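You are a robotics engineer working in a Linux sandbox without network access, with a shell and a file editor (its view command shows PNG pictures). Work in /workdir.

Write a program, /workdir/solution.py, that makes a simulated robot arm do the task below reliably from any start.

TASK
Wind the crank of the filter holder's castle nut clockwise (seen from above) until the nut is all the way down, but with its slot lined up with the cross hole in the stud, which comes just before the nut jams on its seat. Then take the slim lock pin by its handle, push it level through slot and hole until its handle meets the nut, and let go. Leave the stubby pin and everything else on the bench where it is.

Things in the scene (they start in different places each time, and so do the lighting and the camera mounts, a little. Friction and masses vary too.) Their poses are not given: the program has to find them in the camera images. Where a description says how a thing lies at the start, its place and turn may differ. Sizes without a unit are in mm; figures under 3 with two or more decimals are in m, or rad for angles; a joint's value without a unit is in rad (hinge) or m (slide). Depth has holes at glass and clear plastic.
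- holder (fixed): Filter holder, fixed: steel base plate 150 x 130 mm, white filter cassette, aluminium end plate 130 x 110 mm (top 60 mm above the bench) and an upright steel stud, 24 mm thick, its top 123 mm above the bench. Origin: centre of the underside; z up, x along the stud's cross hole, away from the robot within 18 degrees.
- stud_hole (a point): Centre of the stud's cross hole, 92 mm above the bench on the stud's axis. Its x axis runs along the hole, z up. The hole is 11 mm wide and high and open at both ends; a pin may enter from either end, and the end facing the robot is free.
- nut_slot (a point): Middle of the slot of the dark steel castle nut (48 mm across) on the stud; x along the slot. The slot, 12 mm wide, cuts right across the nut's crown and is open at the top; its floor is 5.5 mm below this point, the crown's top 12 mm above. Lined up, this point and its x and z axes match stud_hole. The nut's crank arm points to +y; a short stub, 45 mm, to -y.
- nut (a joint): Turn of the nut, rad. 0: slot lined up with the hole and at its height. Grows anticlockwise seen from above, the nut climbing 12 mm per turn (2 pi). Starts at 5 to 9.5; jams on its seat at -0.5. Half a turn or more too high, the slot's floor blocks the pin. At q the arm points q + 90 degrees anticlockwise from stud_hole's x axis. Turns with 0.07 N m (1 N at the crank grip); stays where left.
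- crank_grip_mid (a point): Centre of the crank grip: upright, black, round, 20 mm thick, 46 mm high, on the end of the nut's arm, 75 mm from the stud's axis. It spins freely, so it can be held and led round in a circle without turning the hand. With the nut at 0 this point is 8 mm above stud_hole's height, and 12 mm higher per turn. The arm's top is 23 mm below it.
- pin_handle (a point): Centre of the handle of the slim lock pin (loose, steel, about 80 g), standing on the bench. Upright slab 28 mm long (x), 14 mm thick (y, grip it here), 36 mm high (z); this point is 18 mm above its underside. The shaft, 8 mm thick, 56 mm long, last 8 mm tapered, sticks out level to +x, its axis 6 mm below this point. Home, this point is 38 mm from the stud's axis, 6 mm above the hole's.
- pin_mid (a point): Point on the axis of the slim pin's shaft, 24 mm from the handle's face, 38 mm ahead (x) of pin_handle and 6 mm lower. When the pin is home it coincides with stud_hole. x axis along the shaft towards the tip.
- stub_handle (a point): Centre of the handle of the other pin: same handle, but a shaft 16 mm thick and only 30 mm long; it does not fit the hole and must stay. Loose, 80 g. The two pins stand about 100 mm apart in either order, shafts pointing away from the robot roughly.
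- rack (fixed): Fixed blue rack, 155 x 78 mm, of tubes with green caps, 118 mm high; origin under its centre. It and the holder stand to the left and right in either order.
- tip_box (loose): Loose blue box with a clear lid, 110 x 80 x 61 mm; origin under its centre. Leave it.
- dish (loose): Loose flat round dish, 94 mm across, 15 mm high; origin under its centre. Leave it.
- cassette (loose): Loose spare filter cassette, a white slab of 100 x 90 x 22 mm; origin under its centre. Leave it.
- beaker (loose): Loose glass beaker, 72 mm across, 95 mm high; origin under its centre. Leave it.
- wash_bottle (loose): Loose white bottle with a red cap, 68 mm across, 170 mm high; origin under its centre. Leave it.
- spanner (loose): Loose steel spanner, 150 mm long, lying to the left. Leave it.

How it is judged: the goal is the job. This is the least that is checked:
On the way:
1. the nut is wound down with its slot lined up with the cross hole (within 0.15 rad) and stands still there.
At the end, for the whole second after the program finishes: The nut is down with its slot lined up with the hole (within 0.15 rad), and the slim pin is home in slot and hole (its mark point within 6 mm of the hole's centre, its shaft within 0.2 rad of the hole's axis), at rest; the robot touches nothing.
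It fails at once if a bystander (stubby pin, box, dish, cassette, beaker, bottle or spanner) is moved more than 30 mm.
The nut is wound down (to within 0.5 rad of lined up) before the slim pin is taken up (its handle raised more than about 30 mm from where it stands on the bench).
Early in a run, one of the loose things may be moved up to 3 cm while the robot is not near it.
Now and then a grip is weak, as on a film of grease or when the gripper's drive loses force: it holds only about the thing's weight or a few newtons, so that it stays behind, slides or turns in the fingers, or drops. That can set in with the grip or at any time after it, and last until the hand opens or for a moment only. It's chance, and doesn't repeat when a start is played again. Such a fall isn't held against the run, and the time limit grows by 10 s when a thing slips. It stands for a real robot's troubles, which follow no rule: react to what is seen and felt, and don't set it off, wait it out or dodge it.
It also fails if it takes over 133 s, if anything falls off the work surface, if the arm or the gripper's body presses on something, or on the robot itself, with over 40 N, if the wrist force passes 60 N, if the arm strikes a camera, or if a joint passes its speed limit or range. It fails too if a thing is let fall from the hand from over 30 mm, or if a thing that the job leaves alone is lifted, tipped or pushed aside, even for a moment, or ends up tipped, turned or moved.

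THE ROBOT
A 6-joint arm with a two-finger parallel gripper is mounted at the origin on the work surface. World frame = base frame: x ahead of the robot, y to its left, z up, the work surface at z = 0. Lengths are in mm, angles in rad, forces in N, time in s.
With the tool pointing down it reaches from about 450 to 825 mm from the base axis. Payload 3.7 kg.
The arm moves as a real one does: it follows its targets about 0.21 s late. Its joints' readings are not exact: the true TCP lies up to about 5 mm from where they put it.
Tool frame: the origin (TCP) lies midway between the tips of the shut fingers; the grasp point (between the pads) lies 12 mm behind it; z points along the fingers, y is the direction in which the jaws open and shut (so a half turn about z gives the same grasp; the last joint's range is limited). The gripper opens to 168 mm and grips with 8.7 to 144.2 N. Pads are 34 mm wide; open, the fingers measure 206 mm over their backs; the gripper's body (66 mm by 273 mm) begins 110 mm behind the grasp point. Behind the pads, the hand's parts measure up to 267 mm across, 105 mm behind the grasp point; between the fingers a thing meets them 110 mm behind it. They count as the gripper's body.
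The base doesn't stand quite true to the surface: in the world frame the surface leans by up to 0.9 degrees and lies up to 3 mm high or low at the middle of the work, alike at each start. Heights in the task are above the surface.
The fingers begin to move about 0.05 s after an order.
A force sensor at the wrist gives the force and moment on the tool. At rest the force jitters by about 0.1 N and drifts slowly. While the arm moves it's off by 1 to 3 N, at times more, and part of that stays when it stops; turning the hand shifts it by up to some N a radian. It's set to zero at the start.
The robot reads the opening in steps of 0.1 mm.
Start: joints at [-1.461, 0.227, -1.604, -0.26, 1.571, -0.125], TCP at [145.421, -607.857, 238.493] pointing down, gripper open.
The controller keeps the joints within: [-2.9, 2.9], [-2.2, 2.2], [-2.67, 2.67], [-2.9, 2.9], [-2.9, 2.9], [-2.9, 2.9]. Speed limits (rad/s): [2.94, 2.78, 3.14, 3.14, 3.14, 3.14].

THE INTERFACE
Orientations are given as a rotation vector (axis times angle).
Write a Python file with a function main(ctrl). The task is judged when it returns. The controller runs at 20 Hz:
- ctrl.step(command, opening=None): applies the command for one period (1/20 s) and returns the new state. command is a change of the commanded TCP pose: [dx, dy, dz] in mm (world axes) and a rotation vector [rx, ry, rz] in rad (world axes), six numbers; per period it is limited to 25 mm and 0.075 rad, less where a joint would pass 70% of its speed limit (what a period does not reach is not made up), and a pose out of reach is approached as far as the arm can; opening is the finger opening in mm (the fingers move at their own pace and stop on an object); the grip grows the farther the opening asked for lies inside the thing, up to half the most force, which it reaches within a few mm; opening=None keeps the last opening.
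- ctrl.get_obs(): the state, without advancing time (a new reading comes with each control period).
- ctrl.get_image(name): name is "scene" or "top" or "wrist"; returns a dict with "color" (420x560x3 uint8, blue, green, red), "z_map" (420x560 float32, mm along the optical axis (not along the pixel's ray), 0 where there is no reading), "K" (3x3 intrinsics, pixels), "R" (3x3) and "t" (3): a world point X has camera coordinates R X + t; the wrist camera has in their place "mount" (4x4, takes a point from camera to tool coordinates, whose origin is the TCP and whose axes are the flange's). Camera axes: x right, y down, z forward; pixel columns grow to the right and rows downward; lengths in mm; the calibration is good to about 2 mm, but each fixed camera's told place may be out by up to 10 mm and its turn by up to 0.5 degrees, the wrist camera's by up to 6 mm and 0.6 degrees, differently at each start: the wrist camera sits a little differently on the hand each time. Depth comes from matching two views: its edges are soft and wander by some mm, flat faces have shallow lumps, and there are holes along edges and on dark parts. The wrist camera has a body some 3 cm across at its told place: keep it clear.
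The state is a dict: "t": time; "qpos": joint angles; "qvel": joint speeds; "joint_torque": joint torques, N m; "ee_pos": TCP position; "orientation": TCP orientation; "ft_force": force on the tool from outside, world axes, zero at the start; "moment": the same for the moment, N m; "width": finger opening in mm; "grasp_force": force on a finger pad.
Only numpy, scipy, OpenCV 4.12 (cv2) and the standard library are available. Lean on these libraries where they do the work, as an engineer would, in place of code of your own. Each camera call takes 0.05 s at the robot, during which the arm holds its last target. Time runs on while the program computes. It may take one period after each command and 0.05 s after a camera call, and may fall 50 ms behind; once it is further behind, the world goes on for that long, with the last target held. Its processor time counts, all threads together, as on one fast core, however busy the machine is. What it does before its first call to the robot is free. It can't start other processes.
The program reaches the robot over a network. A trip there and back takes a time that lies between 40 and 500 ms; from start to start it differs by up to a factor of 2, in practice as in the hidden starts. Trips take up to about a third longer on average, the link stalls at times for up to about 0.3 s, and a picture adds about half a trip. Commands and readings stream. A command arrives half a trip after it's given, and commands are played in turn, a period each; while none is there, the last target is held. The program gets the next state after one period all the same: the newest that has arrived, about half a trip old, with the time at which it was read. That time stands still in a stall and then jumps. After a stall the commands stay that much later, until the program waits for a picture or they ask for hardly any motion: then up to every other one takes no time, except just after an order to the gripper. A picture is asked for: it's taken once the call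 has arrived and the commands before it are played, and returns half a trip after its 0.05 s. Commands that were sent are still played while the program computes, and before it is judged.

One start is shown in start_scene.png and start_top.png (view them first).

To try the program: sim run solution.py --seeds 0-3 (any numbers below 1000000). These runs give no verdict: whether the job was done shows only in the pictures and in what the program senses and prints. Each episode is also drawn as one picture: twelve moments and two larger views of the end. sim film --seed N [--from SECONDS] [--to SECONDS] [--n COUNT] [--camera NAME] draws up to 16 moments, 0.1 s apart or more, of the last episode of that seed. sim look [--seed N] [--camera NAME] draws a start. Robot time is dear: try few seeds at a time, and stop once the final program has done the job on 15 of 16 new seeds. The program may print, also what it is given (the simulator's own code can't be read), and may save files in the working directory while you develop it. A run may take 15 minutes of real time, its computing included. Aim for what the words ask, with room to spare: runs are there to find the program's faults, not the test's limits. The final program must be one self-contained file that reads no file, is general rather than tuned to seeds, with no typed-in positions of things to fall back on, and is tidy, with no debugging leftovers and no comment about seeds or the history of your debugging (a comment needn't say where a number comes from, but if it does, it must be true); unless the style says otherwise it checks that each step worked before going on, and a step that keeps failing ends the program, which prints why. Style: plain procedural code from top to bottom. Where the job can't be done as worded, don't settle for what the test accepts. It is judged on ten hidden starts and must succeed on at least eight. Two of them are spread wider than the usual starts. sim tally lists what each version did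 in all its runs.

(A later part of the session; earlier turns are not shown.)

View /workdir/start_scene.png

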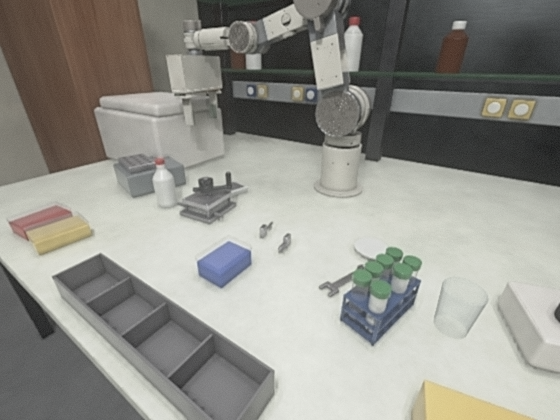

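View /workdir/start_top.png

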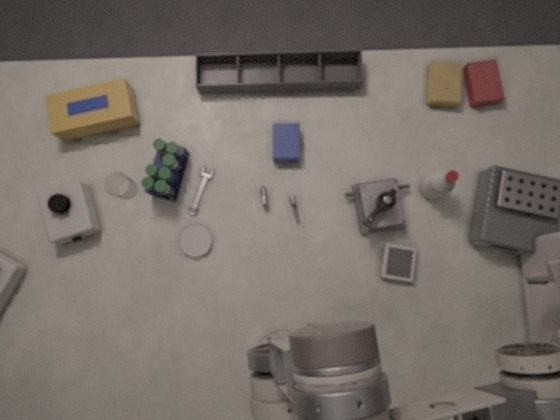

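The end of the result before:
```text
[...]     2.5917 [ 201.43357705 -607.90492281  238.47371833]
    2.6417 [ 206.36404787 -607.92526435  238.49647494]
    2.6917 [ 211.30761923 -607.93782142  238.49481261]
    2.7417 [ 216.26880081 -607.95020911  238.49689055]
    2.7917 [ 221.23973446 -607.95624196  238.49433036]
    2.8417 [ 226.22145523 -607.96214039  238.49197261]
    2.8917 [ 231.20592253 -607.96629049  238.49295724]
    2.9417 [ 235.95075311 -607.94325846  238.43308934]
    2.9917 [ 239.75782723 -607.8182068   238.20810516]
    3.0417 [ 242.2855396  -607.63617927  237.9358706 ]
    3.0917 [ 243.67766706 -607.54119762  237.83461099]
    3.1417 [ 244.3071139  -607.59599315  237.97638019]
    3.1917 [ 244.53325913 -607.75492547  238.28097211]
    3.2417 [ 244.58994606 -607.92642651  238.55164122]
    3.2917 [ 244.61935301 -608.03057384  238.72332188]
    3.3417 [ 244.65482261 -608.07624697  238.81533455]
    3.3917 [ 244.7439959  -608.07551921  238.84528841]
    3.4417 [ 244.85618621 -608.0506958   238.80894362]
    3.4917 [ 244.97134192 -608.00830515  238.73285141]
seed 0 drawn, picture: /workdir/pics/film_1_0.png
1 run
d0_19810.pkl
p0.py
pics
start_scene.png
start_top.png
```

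```bash
cd /workdir; python3 -c "
import cv2,numpy as np
im=[cv2.imread('pics/look_%d.png'%i) for i in (1,2,3,4)]
print([i.shape for i in im])
cv2.imwrite('v.png',np.vstack([np.hstack(im[:2]),np.hstack(im[2:])]))"
```

View /workdir/v.png

View /workdir/pics/film_1_0.png

```text
[(420, 560, 3), (420, 560, 3), (420, 560, 3), (420, 560, 3)]
```

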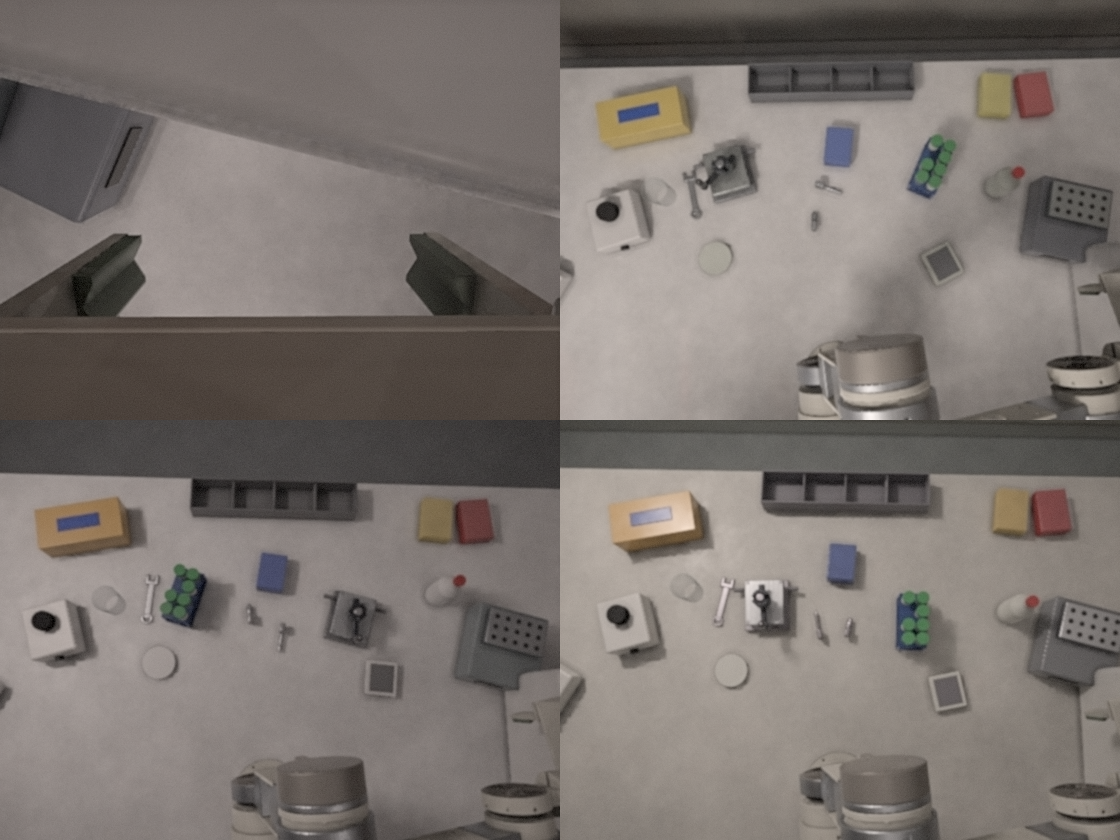

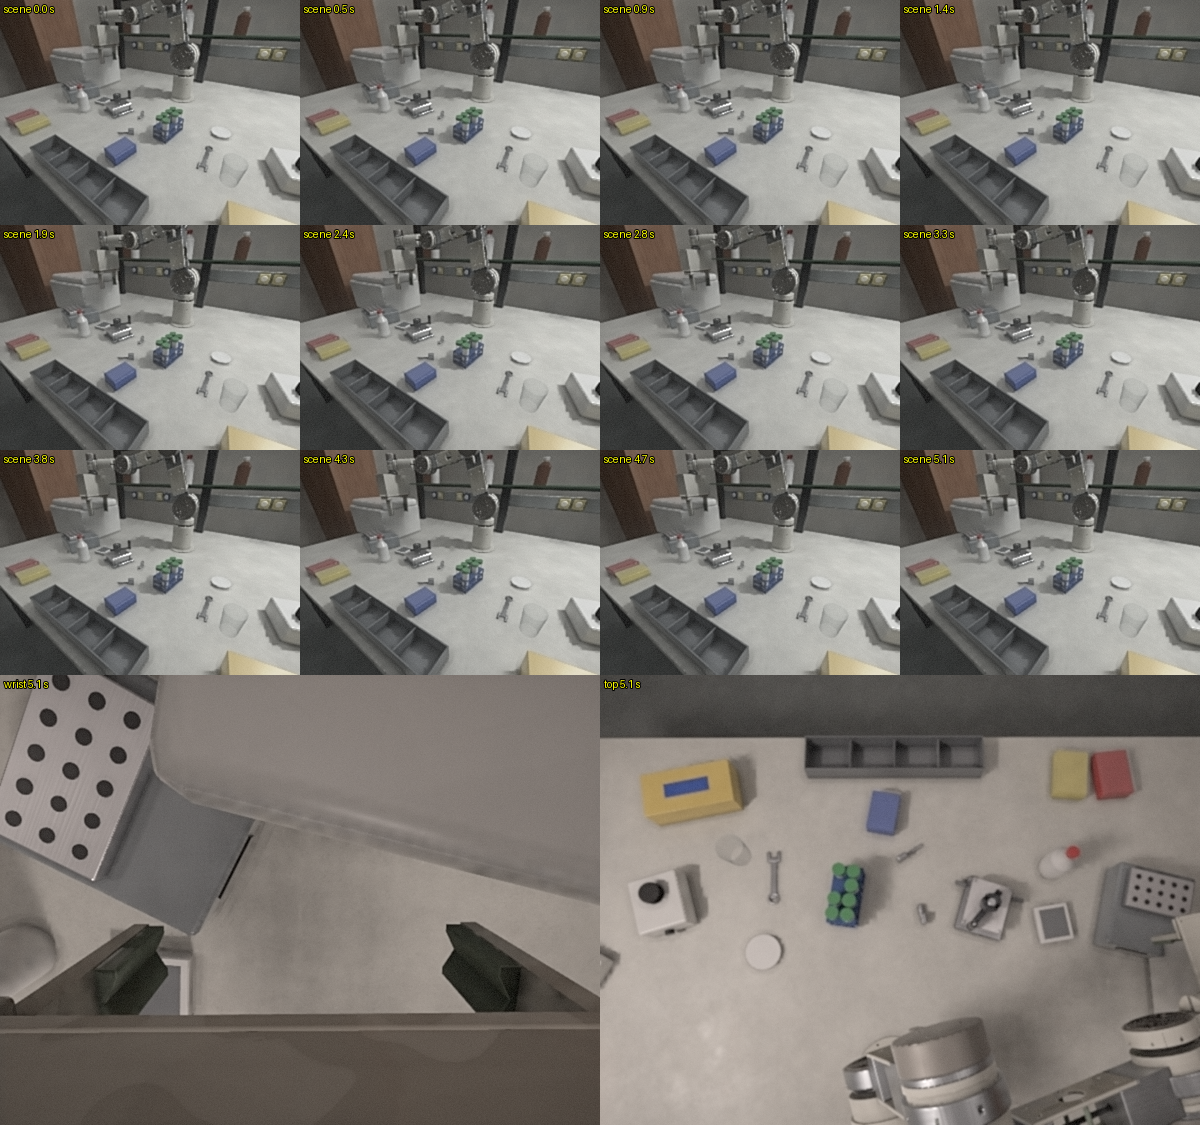

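```bash
cd /workdir; cat > tl.py <<'E'
import numpy as np,cv2,pickle
from scipy.spatial.transform import Rotation as Rot
def cloud(im,obs=None):
    K=im['K'];z=im['z_map'];v,u=np.mgrid[:420,:560]
    P=np.stack([(u-K[0,2])/K[0,0]*z,(v-K[1,2])/K[1,1]*z,z],-1)
    if 'R' in im: W=(P-im['t'])@im['R']
    else:
        T=np.eye(4);T[:3,:3]=Rot.from_rotvec(obs['orientation']).as_matrix();T[:3,3]=obs['ee_pos'];T=T@im['mount']
        W=P@T[:3,:3].T+T[:3,3]
    W[z<=0]=np.nan
    return W
def hv(W,lo=-10,hi=140):
    h=W[...,2];c=cv2.applyColorMap(np.nan_to_num(np.clip((h-lo)/(hi-lo),0,1)*255).astype(np.uint8),cv2.COLORMAP_TURBO);c[np.isnan(h)]=0;return c
E
python3 -c "
from tl import *
d=pickle.load(open('d0_19810.pkl','rb'))
W=cloud(d['top'])
f=lambda a:cv2.resize(a[90:240,180:440],None,fx=4,fy=4,interpolation=cv2.INTER_NEAREST)
cv2.imwrite('v.png',np.vstack([f(d['top']['color']),f(hv(W))]))
for p in [(100,180),(240,440),(150,280),(160,360)]: print(W[p])
for n in ['top','scene']: print(-d[n]['R'].T@d[n]['t'])
print(Rot.from_rotvec(d['obs']['orientation']).as_matrix())
"
```

View /workdir/v.png

```text
[ 8.15366355e+02  2.73833481e+02 -6.98769309e-02]
[ 382.75492062 -484.08957681    6.78909315]
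[657.3496308  -27.45436909  -3.88105928]
[ 622.74795794 -264.20763104    2.67653019]
[ 285.76467118   -3.6398956  1214.0483167 ]
[1023.30343085  379.43665156  458.26615427]
[[ 2.32641690e-01 -9.72562505e-01 -1.36660716e-04]
 [-9.72561728e-01 -2.32641679e-01  1.23885008e-03]
 [-1.23665211e-03 -1.55297194e-04 -9.99999223e-01]]
```

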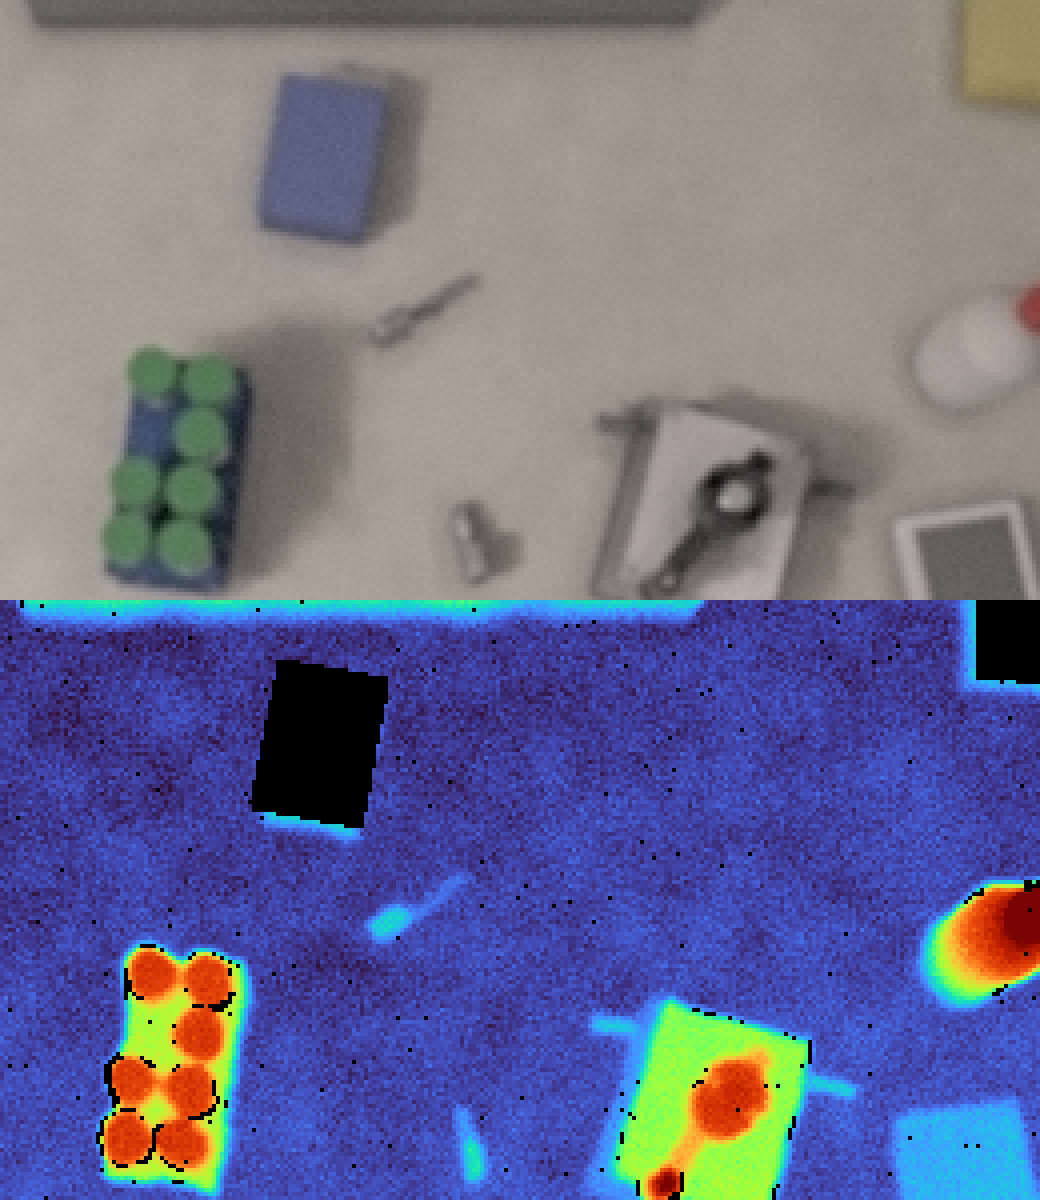

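```bash
cd /workdir; mkdir -p data; cat > p1.py <<'E'
import numpy as np, pickle, cv2, time
from scipy import ndimage as ndi
from scipy.spatial.transform import Rotation as Rot
def down(yaw): return Rot.from_euler('z',yaw)*Rot.from_euler('x',np.pi)
def cloud(im):
    K=im['K'];z=im['z_map'];v,u=np.mgrid[:420,:560]
    P=np.stack([(u-K[0,2])/K[0,0]*z,(v-K[1,2])/K[1,1]*z,z],-1)
    W=(P-im['t'])@im['R'];W[z<=0]=np.nan
    return W
def coarse(im):
    W=cloud(im); r=np.hypot(W[...,0],W[...,1])
    ok=(r>400)&(r<850)&(W[...,0]>300)&(abs(W[...,1])<480)
    P=W[ok][::7];c=np.array([0,0,np.median(P[:,2])]);A=np.c_[P[:,:2],np.ones(len(P))]
    for tol in(15,8,5):
        m=abs(A@c-P[:,2])<tol;c=np.linalg.lstsq(A[m],P[m,2],rcond=None)[0]
    H=W[...,2]-W[...,:2]@c[:2]-c[2]
    lab,n=ndi.label(ok&(H>15));hold=None;pins=[]
    for i in range(1,n+1):
        m=lab==i;h=H[m];p=W[m]
        if m.sum()<8: continue
        f=np.mean(abs(h-60)<6)
        print(m.sum(),p.mean(0).round(),h.max().round(),round(f,2))
        if 1200<m.sum()<3200 and f>.4 and h.max()>115: hold=np.median(p[abs(h-60)<6],0)
        if m.sum()<130 and 22<h.max()<45: pins.append(p.mean(0))
    return hold,pins
def main(ctrl):
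    o=ctrl.get_obs();S={'p':o['ee_pos'].copy(),'R':Rot.from_rotvec(o['orientation'])};D=[]
    def snap(n,tag):
        im=ctrl.get_image(n);D.append((tag,im,ctrl.get_obs()));return im
    def move(p,yaw,op=None,w=14):
        p=np.array(p,float);dp=p-S['p'];dr=(down(yaw)*S['R'].inv()).as_rotvec()
        n=int(max(np.linalg.norm(dp)/10,np.linalg.norm(dr)/.04,8));s=np.linspace(0,1,n+1);s=np.diff(s*s*(3-2*s))
        for k in s: ctrl.step(np.r_[dp*k,dr*k],op)
        for k in range(w): o=ctrl.step(np.zeros(6),op)
        S['p']=p;S['R']=down(yaw);print(round(o['t'],2),(o['ee_pos']-p).round(2),o['qpos'].round(2),o['ft_force'].round(1))
    h,pins=coarse(snap('top','top'));print(h,pins);snap('wrist','w0')
    move([430,-400,260],-.7,None,0)
    a=np.arctan2(h[1],h[0]);e=lambda a:np.array([np.cos(a),np.sin(a),0])
    h=np.array([h[0],h[1],0])
    move(h-40*e(a)+[0,0,230],a,168);snap('wrist','h230')
    move(h-40*e(a)+[0,0,165],a,168);snap('wrist','h165')
    move(h-40*e(a+1.5)+[0,0,165],a+1.5,168);snap('wrist','h165+')
    move(h-40*e(a-1.5)+[0,0,165],a-1.5,168);snap('wrist','h165-')
    move(h-70*e(a)+[0,0,165],a,0,30);snap('wrist','shut')
    move(h-70*e(a)+[0,0,165],a,50);snap('wrist','o50')
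    for i,p in enumerate(pins[:2]):
        a=np.arctan2(p[1],p[0]);p=np.array([p[0],p[1],0])
        move(p-30*e(a)+[0,0,165],a,100);snap('wrist','pin%d'%i)
        move(p-30*e(a)+[0,0,70],a,100);snap('wrist','pinlow%d'%i)
        move(p-30*e(a)+[0,0,165],a,100,0)
    pickle.dump(D,open('/workdir/data/a_%d_%d.pkl'%(h[0],h[1]),'wb'))
E
sim run p1.py --seeds 0-2; ls data
```

```text
seed 0: stopped at 2.93 s: the program stopped with an error, or used up its computing time (2.93 s, 0.07 s of it while the program computed)
  peaks (forces smoothed over 0.04 s; joint_speed as a share of its limit): {'wrist_N': 1.32, 'joint_speed': 0.17}
  printed:
    Traceback (most recent call last):
      File "/workdir/p1.py", line 37, in main
        move([430,-400,260],-.7,None,0)
        ~~~~^^^^^^^^^^^^^^^^^^^^^^^^^^^
      File "/workdir/p1.py", line 35, in move
        S['p']=p;S['R']=down(yaw);print(round(o['t'],2),(o['ee_pos']-p).round(2),o['qpos'].round(2),o['ft_force'].round(1))
                                              ^
    UnboundLocalError: cannot access local variable 'o' where it is not associated with a value
    1062 [829.   1.  36.] 60.0 0.07
    57 [662.  40.  24.] 38.0 0.0
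    801 [ 550. -421.  104.] 172.0 0.05
    59 [588. -18.  27.] 39.0 0.0
    1710 [472. 130.  89.] 125.0 0.09
    2258 [ 442. -236.   65.] 138.0 0.46
    1097 [ 399. -425.   25.] 32.0 0.0
    81 [418. -74.  29.] 39.0 0.0
    22 [365. 354.  19.] 19.0 0.0
    46 [346. 384.  19.] 19.0 0.0
    102 [340. 337.  19.] 22.0 0.0
    [ 441.23503806 -238.23817307   62.13631669] [array([662.17144077,  40.2041283 ,  24.16608112]), array([588.1080655 , -18.46567053,  27.47028754]), array([417.63334993, -73.53890415,  29.01492939]), array([339.60785306, 337.49037323,  18.96721662])]
seed 1: stopped at 3.44 s: the program stopped with an error, or used up its computing time (3.44 s, 0.08 s of it while the program computed)
  peaks (forces smoothed over 0.04 s; joint_speed as a share of its limit): {'wrist_N': 1.33, 'joint_speed': 0.17}
  printed:
    Traceback (most recent call last):
      File "/workdir/p1.py", line 37, in main
        move([430,-400,260],-.7,None,0)
        ~~~~^^^^^^^^^^^^^^^^^^^^^^^^^^^
      File "/workdir/p1.py", line 35, in move
        S['p']=p;S['R']=down(yaw);print(round(o['t'],2),(o['ee_pos']-p).round(2),o['qpos'].round(2),o['ft_force'].round(1))
                                              ^
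    UnboundLocalError: cannot access local variable 'o' where it is not associated with a value
    1271 [816.   8.  29.] 60.0 0.04
    46 [720. 449.  45.] 82.0 0.24
    1627 [ 576. -263.   85.] 124.0 0.06
    2116 [578. 319.  60.] 136.0 0.46
    73 [604.   5.  22.] 41.0 0.0
    44 [608. 414.  20.] 30.0 0.0
    771 [ 525. -453.   96.] 173.0 0.05
    53 [542.  54.  23.] 37.0 0.0
    79 [431.  72.  22.] 38.0 0.0
    564 [ 327. -290.   20.] 31.0 0.0
    124 [325. 382.  17.] 22.0 0.0
    23 [330. 358.  17.] 19.0 0.0
    10 [330. 333.  17.] 20.0 0.0
    [563.57239151 311.01681286  56.39495365] [array([604.02074701,   5.27000117,  21.61668261]), array([607.87629818, 413.99405134,  19.76961903]), array([542.15361438,  54.22391929,  23.23396954]), array([430.79305707,  71.91696209,  22.49963565]), array([325.27116133, 382.2109415 ,  17.38710362])]
seed 2: stopped at 3.43 s: the program stopped with an error, or used up its computing time (3.43 s, 0.07 s of it while the program computed)
  peaks (forces smoothed over 0.04 s; joint_speed as a share of its limit): {'wrist_N': 1.32, 'joint_speed': 0.17}
  printed:
    Traceback (most recent call last):
      File "/workdir/p1.py", line 37, in main
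        move([430,-400,260],-.7,None,0)
        ~~~~^^^^^^^^^^^^^^^^^^^^^^^^^^^
      File "/workdir/p1.py", line 35, in move
        S['p']=p;S['R']=down(yaw);print(round(o['t'],2),(o['ee_pos']-p).round(2),o['qpos'].round(2),o['ft_force'].round(1))
                                              ^
    UnboundLocalError: cannot access local variable 'o' where it is not associated with a value
    823 [832.   6.  42.] 60.0 0.07
    1697 [557. 253.  91.] 125.0 0.09
    442 [ 591. -469.   92.] 167.0 0.08
    73 [595.  14.  33.] 43.0 0.0
    2067 [ 510. -225.   70.] 138.0 0.45
    42 [ 581. -165.   28.] 30.0 0.0
    82 [519.  70.  30.] 40.0 0.0
    41 [484. -25.  32.] 37.0 0.0
    17 [406. 301.  23.] 21.0 0.0
    106 [377. 301.  24.] 21.0 0.0
    954 [ 346. -315.   30.] 30.0 0.0
    9 [357. 352.  23.] 18.0 0.0
    13 [346. 334.  22.] 17.0 0.0
    [ 507.29017503 -212.15515406   66.84150461] [array([594.78491529,  14.09988848,  32.84770097]), array([ 581.0843944 , -164.6863783 ,   27.62806902]), array([518.52080351,  70.41268837,  30.23353037]), array([484.11382702, -25.24111571,  31.61211496])]
seed 0 drawn, picture: /workdir/pics/film_4_0.png
seed 1 drawn, picture: /workdir/pics/film_4_1.png
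seed 2 drawn, picture: /workdir/pics/film_4_2.png
3 run
```

```bash
cd /workdir; python3 - <<'E'
s=open('p1.py').read()
s=s.replace("for k in s: ctrl.step","for k in s: o=ctrl.step")
s=s.replace("        print(m.sum(),p.mean(0).round(),h.max().round(),round(f,2))\n","        ring=ndi.binary_dilation(m,iterations=5)&~m\n")
s=s.replace("if m.sum()<130 and 22<h.max()<45:","if m.sum()<130 and 32<h.max()<48 and np.mean(H[ring]<15)>.9:")
open('p1.py','w').write(s)
E
sim run p1.py --seeds 0-1; ls data
```

```text
seed 0: ran (30.86 s, 0.07 s of it while the program computed)
  peaks (forces smoothed over 0.04 s; joint_speed as a share of its limit): {'wrist_N': 3.77, 'joint_speed': 0.41}
  printed:
    [ 441.23503806 -238.23817307   62.13631669] [array([588.1080655 , -18.46567053,  27.47028754]), array([417.63334993, -73.53890415,  29.01492939])]
    2.76 [-65.02 -48.03  -4.  ] [-1.02  0.07 -1.73 -0.23  1.57 -0.18] [ 0.9  1.9 -1.4]
    4.36 [-0.04 -2.13  0.23] [-0.67 -0.27 -2.11 -0.28  1.57 -0.17] [-1.1 -0.1 -0.7]
    6.02 [ 0.3  -0.63  2.29] [-0.67 -0.18 -2.26 -0.51  1.57 -0.17] [-0.9 -0.   0.3]
    9.13 [-0.06 -0.03  0.29] [-0.73 -0.05 -2.15 -0.53  1.57 -1.73] [-1.3 -1.9  0.1]
    14.15 [ 0.11 -0.53  0.59] [-0.57 -0.05 -2.15 -0.53  1.57  1.42] [ 0.5 -0.   0. ]
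    18.06 [ 0.06 -0.45  0.53] [-0.68 -0.28 -2.34 -0.49  1.57 -0.18] [-1.  -0.3 -0.2]
    19.72 [ 0.06 -0.44  0.53] [-0.68 -0.28 -2.34 -0.49  1.57 -0.18] [-1.1 -0.3  0. ]
    22.23 [-0.52 -1.55  1.23] [-0.17  0.12 -1.98 -0.53  1.57 -0.14] [-1.2 -0.6  0.2]
    23.93 [ 0.6  -0.48  2.29] [-0.17  0.32 -2.09 -0.84  1.57 -0.14] [-0.8 -0.7  0.3]
    24.95 [ 1.000e-02 -3.800e-01 -9.444e+01] [-0.17  0.32 -2.09 -0.84  1.57 -0.14] [-0.7 -0.7  0.3]
    26.5 [ 1.26 -0.08  0.33] [-0.37 -0.43 -2.43 -0.43  1.57 -0.2 ] [-1.5 -0.3 -0.2]
    28.21 [-0.62 -0.26  1.09] [-0.37 -0.13 -2.61 -0.9   1.57 -0.2 ] [-1.6  0.1  0. ]
    29.22 [ -0.18  -0.42 -94.53] [-0.37 -0.13 -2.61 -0.91  1.57 -0.2 ] [-0.2 -1.1  0.6]
seed 1: ran (36.04 s, 0.07 s of it while the program computed)
  peaks (forces smoothed over 0.04 s; joint_speed as a share of its limit): {'wrist_N': 3.85, 'joint_speed': 0.4}
  printed:
    [563.57239151 311.01681286  56.39495365] [array([542.15361438,  54.22391929,  23.23396954]), array([430.79305707,  71.91696209,  22.49963565])]
    3.18 [-101.25  -75.81   -5.93] [-1.1   0.07 -1.73 -0.24  1.57 -0.17] [ 0.5 -0.   0.4]
    7.33 [-0.11 -2.26  0.63] [ 0.37  0.17 -1.7  -0.3   1.57 -0.13] [-0.2  1.6  0.1]
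    9.24 [-1.03 -0.85  3.96] [ 0.37  0.24 -1.81 -0.48  1.57 -0.13] [ 0.2  1.5 -2.1]
    12.6 [-0.75 -0.09 -0.11] [ 0.32  0.35 -1.68 -0.46  1.57 -1.67] [-1.1  1.5  0.2]
    17.87 [ 0.16 -0.6   0.54] [ 0.44  0.35 -1.68 -0.46  1.57  1.43] [0.6 0.4 0.2]
    22.02 [ 0.06 -0.45  0.52] [ 0.37  0.16 -1.92 -0.52  1.57 -0.14] [0.  1.5 0.2]
    23.93 [ 0.06 -0.45  0.53] [ 0.37  0.16 -1.92 -0.52  1.57 -0.14] [0.1 1.5 0.1]
    26.55 [0.23 2.51 1.06] [-0.05 -0.01 -2.11 -0.53  1.57 -0.15] [ 0.1 -0.3 -0.2]
    28.51 [-2.72 -0.35  3.37] [-0.05  0.2  -2.23 -0.86  1.57 -0.15] [ 0.9  1.2 -2. ]
    29.77 [ 7.000e-02 -5.000e-01 -9.446e+01] [-0.05  0.22 -2.24 -0.89  1.57 -0.15] [0.3 1.3 0. ]
    31.02 [ 8.37 -1.53  4.51] [-0.03 -0.36 -2.39 -0.46  1.57 -0.19] [-1.3  0.9  0.2]
    32.98 [-3.17 -0.35  3.29] [-0.03 -0.11 -2.57 -0.88  1.57 -0.19] [-1.   1.5 -2.4]
    34.23 [ 5.000e-02 -3.900e-01 -9.446e+01] [-0.03 -0.09 -2.58 -0.92  1.57 -0.19] [0.1 1.1 0.1]
seed 0 drawn, picture: /workdir/pics/film_6_0.png
seed 1 drawn, picture: /workdir/pics/film_6_1.png
2 run
a_441_-238.pkl
a_563_311.pkl
```

```bash
cd /workdir; python3 -c "
from tl import *
for f,o in (('a_441_-238','v'),('a_563_311','v2')):
  D=pickle.load(open('data/%s.pkl'%f,'rb'))
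  T={t:(im,ob) for t,im,ob in D}
  rows=[]
  for ts in (['h230','h165','h165+'],['shut','pin0','pinlow0']):
    rows.append(np.hstack([T[t][0]['color'] for t in ts]));rows.append(np.hstack([hv(cloud(*T[t]),-10,140 if t[0]!='p' else 50) for t in ts]))
  cv2.imwrite(o+'.png',np.vstack(rows))
  print(T['w0'][0]['mount'],T['w0'][0]['K'])
"
```

View /workdir/v.png

View /workdir/v2.png

```text
[[-4.28043242e-04 -9.70961832e-01 -2.39234064e-01  8.04846174e+01]
 [ 9.99999545e-01 -2.11581223e-04 -9.30493561e-04 -1.95192376e+00]
 [ 8.52856297e-04 -2.39234353e-01  9.70961481e-01 -2.18924576e+02]
 [ 0.00000000e+00  0.00000000e+00  0.00000000e+00  1.00000000e+00]] [[363.94713496   0.         278.86118141]
 [  0.         363.94713496 212.05552393]
 [  0.           0.           1.        ]]
[[-4.28043242e-04 -9.70961832e-01 -2.39234064e-01  8.04852075e+01]
 [ 9.99999545e-01 -2.11581223e-04 -9.30493561e-04 -1.95769603e+00]
 [ 8.52856297e-04 -2.39234353e-01  9.70961481e-01 -2.18925141e+02]
 [ 0.00000000e+00  0.00000000e+00  0.00000000e+00  1.00000000e+00]] [[363.94713496   0.         278.86118141]
 [  0.         363.94713496 212.05552393]
 [  0.           0.           1.        ]]
```

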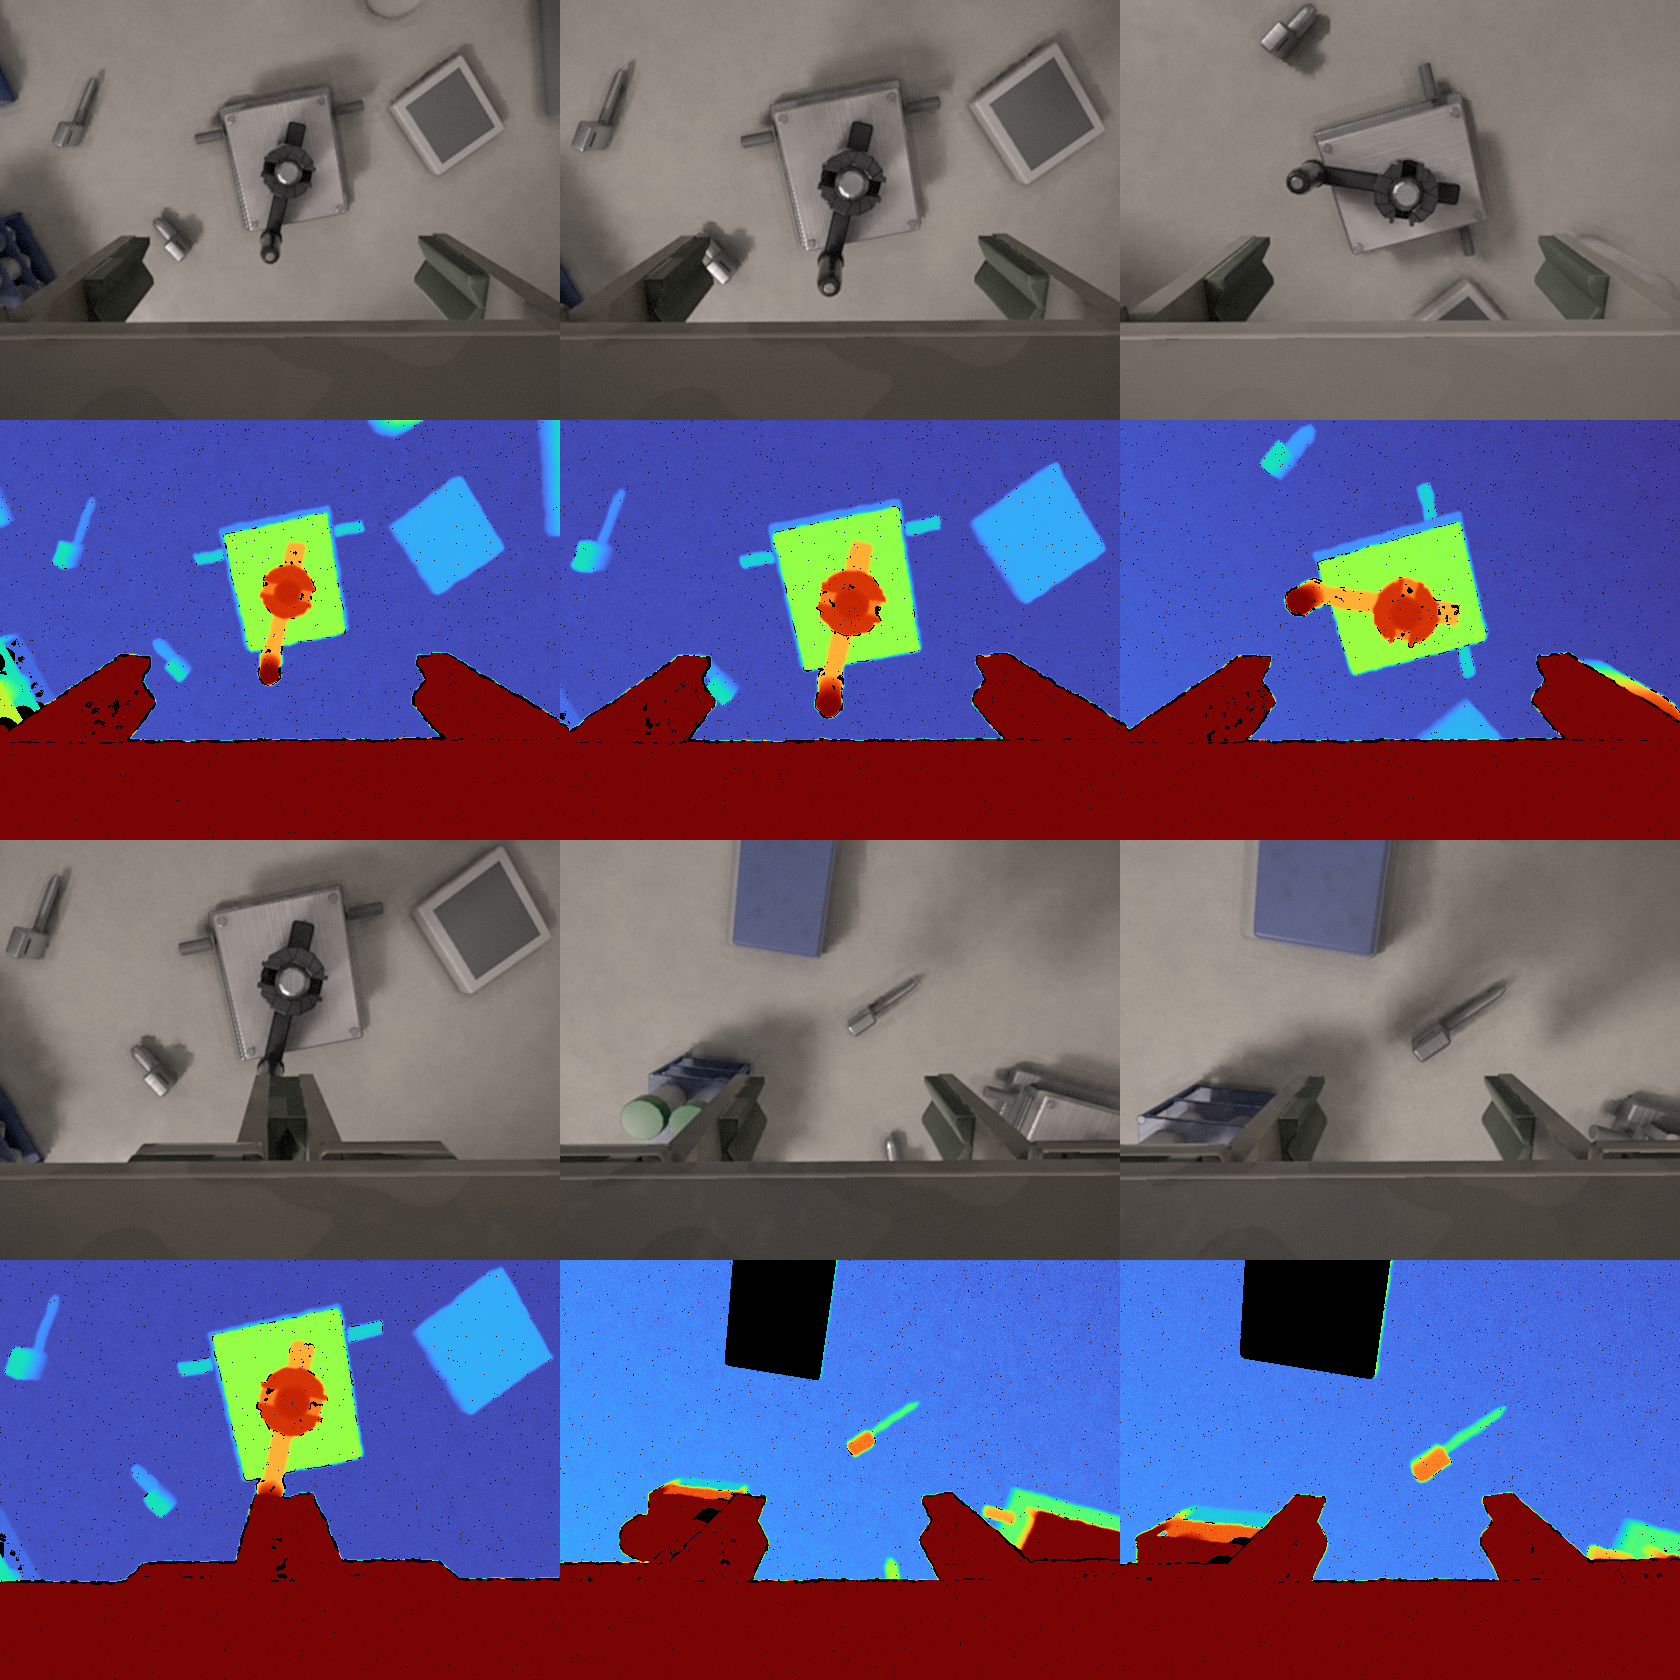

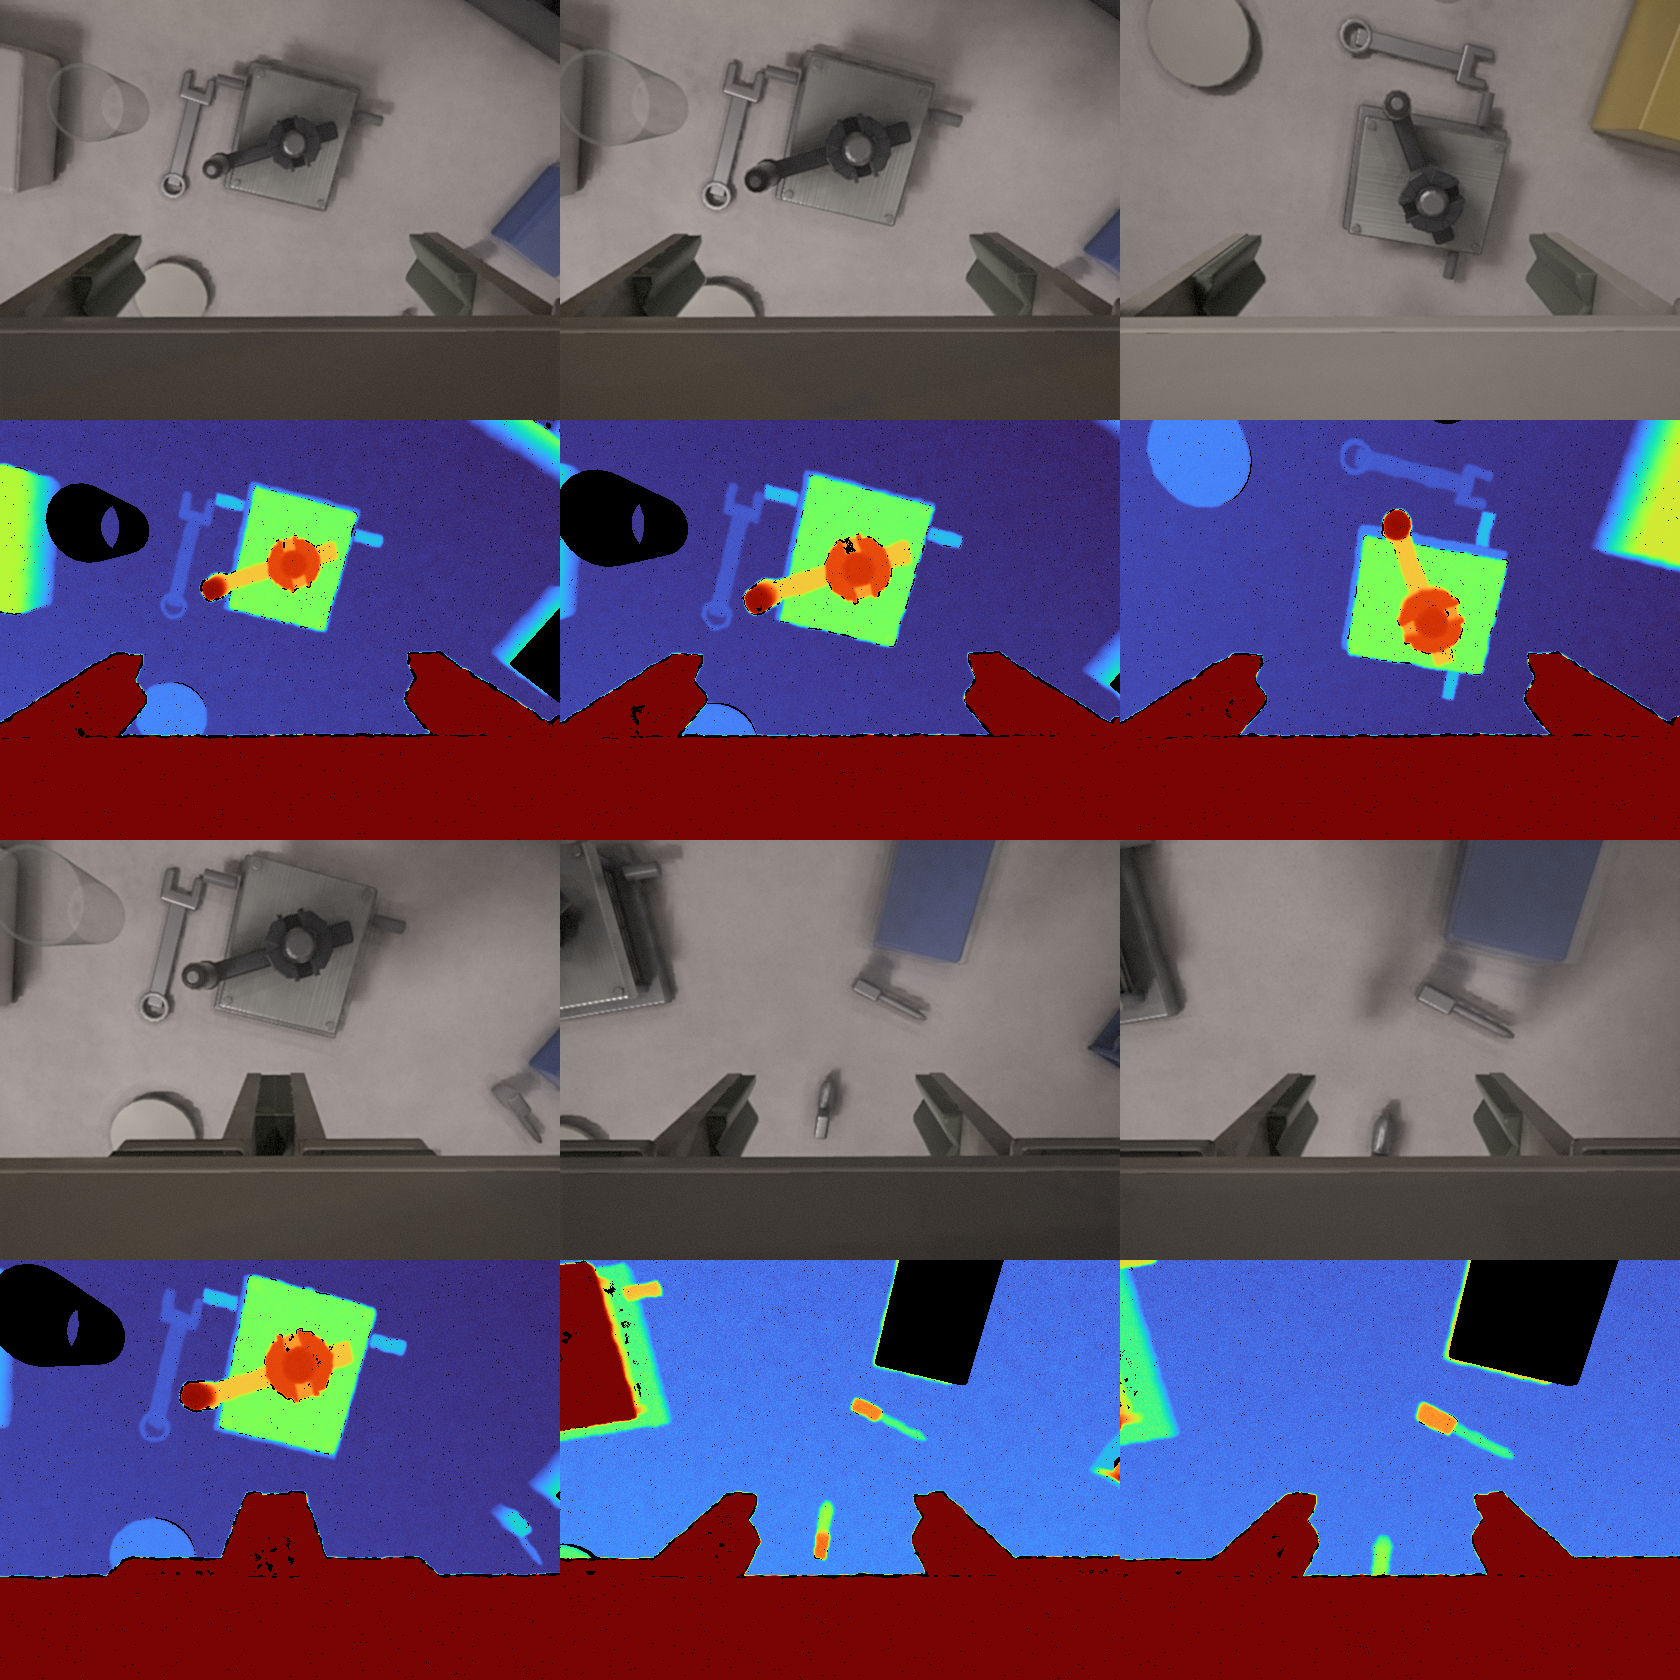

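```bash
cd /workdir; python3 -c "
from tl import *
rows=[];r2=[]
for f in ('a_441_-238','a_563_311'):
  D=pickle.load(open('data/%s.pkl'%f,'rb'))
  T={t:(im,ob) for t,im,ob in D}
  g=lambda a:cv2.resize((255*(a/255.)**.6).astype(np.uint8),None,fx=4,fy=4,interpolation=cv2.INTER_CUBIC)
  rows.append(np.hstack([g(T['o50'][0]['color'][215:335,180:380]),g(T['h165'][0]['color'][115:235,190:390])]))
  can=np.zeros((480,1600,3),np.uint8)
  for k,t in enumerate(['shut','o50']):
    im=T[t][0];P=cloud(im,{'orientation':np.zeros(3),'ee_pos':np.zeros(3)}).reshape(-1,3);P=P[(P[:,2]<12)&(abs(P[:,1])<60)]
    for p in P:
      y=int(440+p[2]*3.5)
      if 0<=y<480:
        can[y,np.clip(int(k*800+210+p[1]*3.5),0,1599)]=255; can[y,np.clip(int(k*800+600+p[0]*3.5),0,1599)]=255
    can[440,:]=(0,0,255);can[:,k*800+210]=(0,0,255);can[:,k*800+600]=(0,0,255)
  rows.append(can)
cv2.imwrite('v.png',np.vstack(rows))
"
```

View /workdir/v.png

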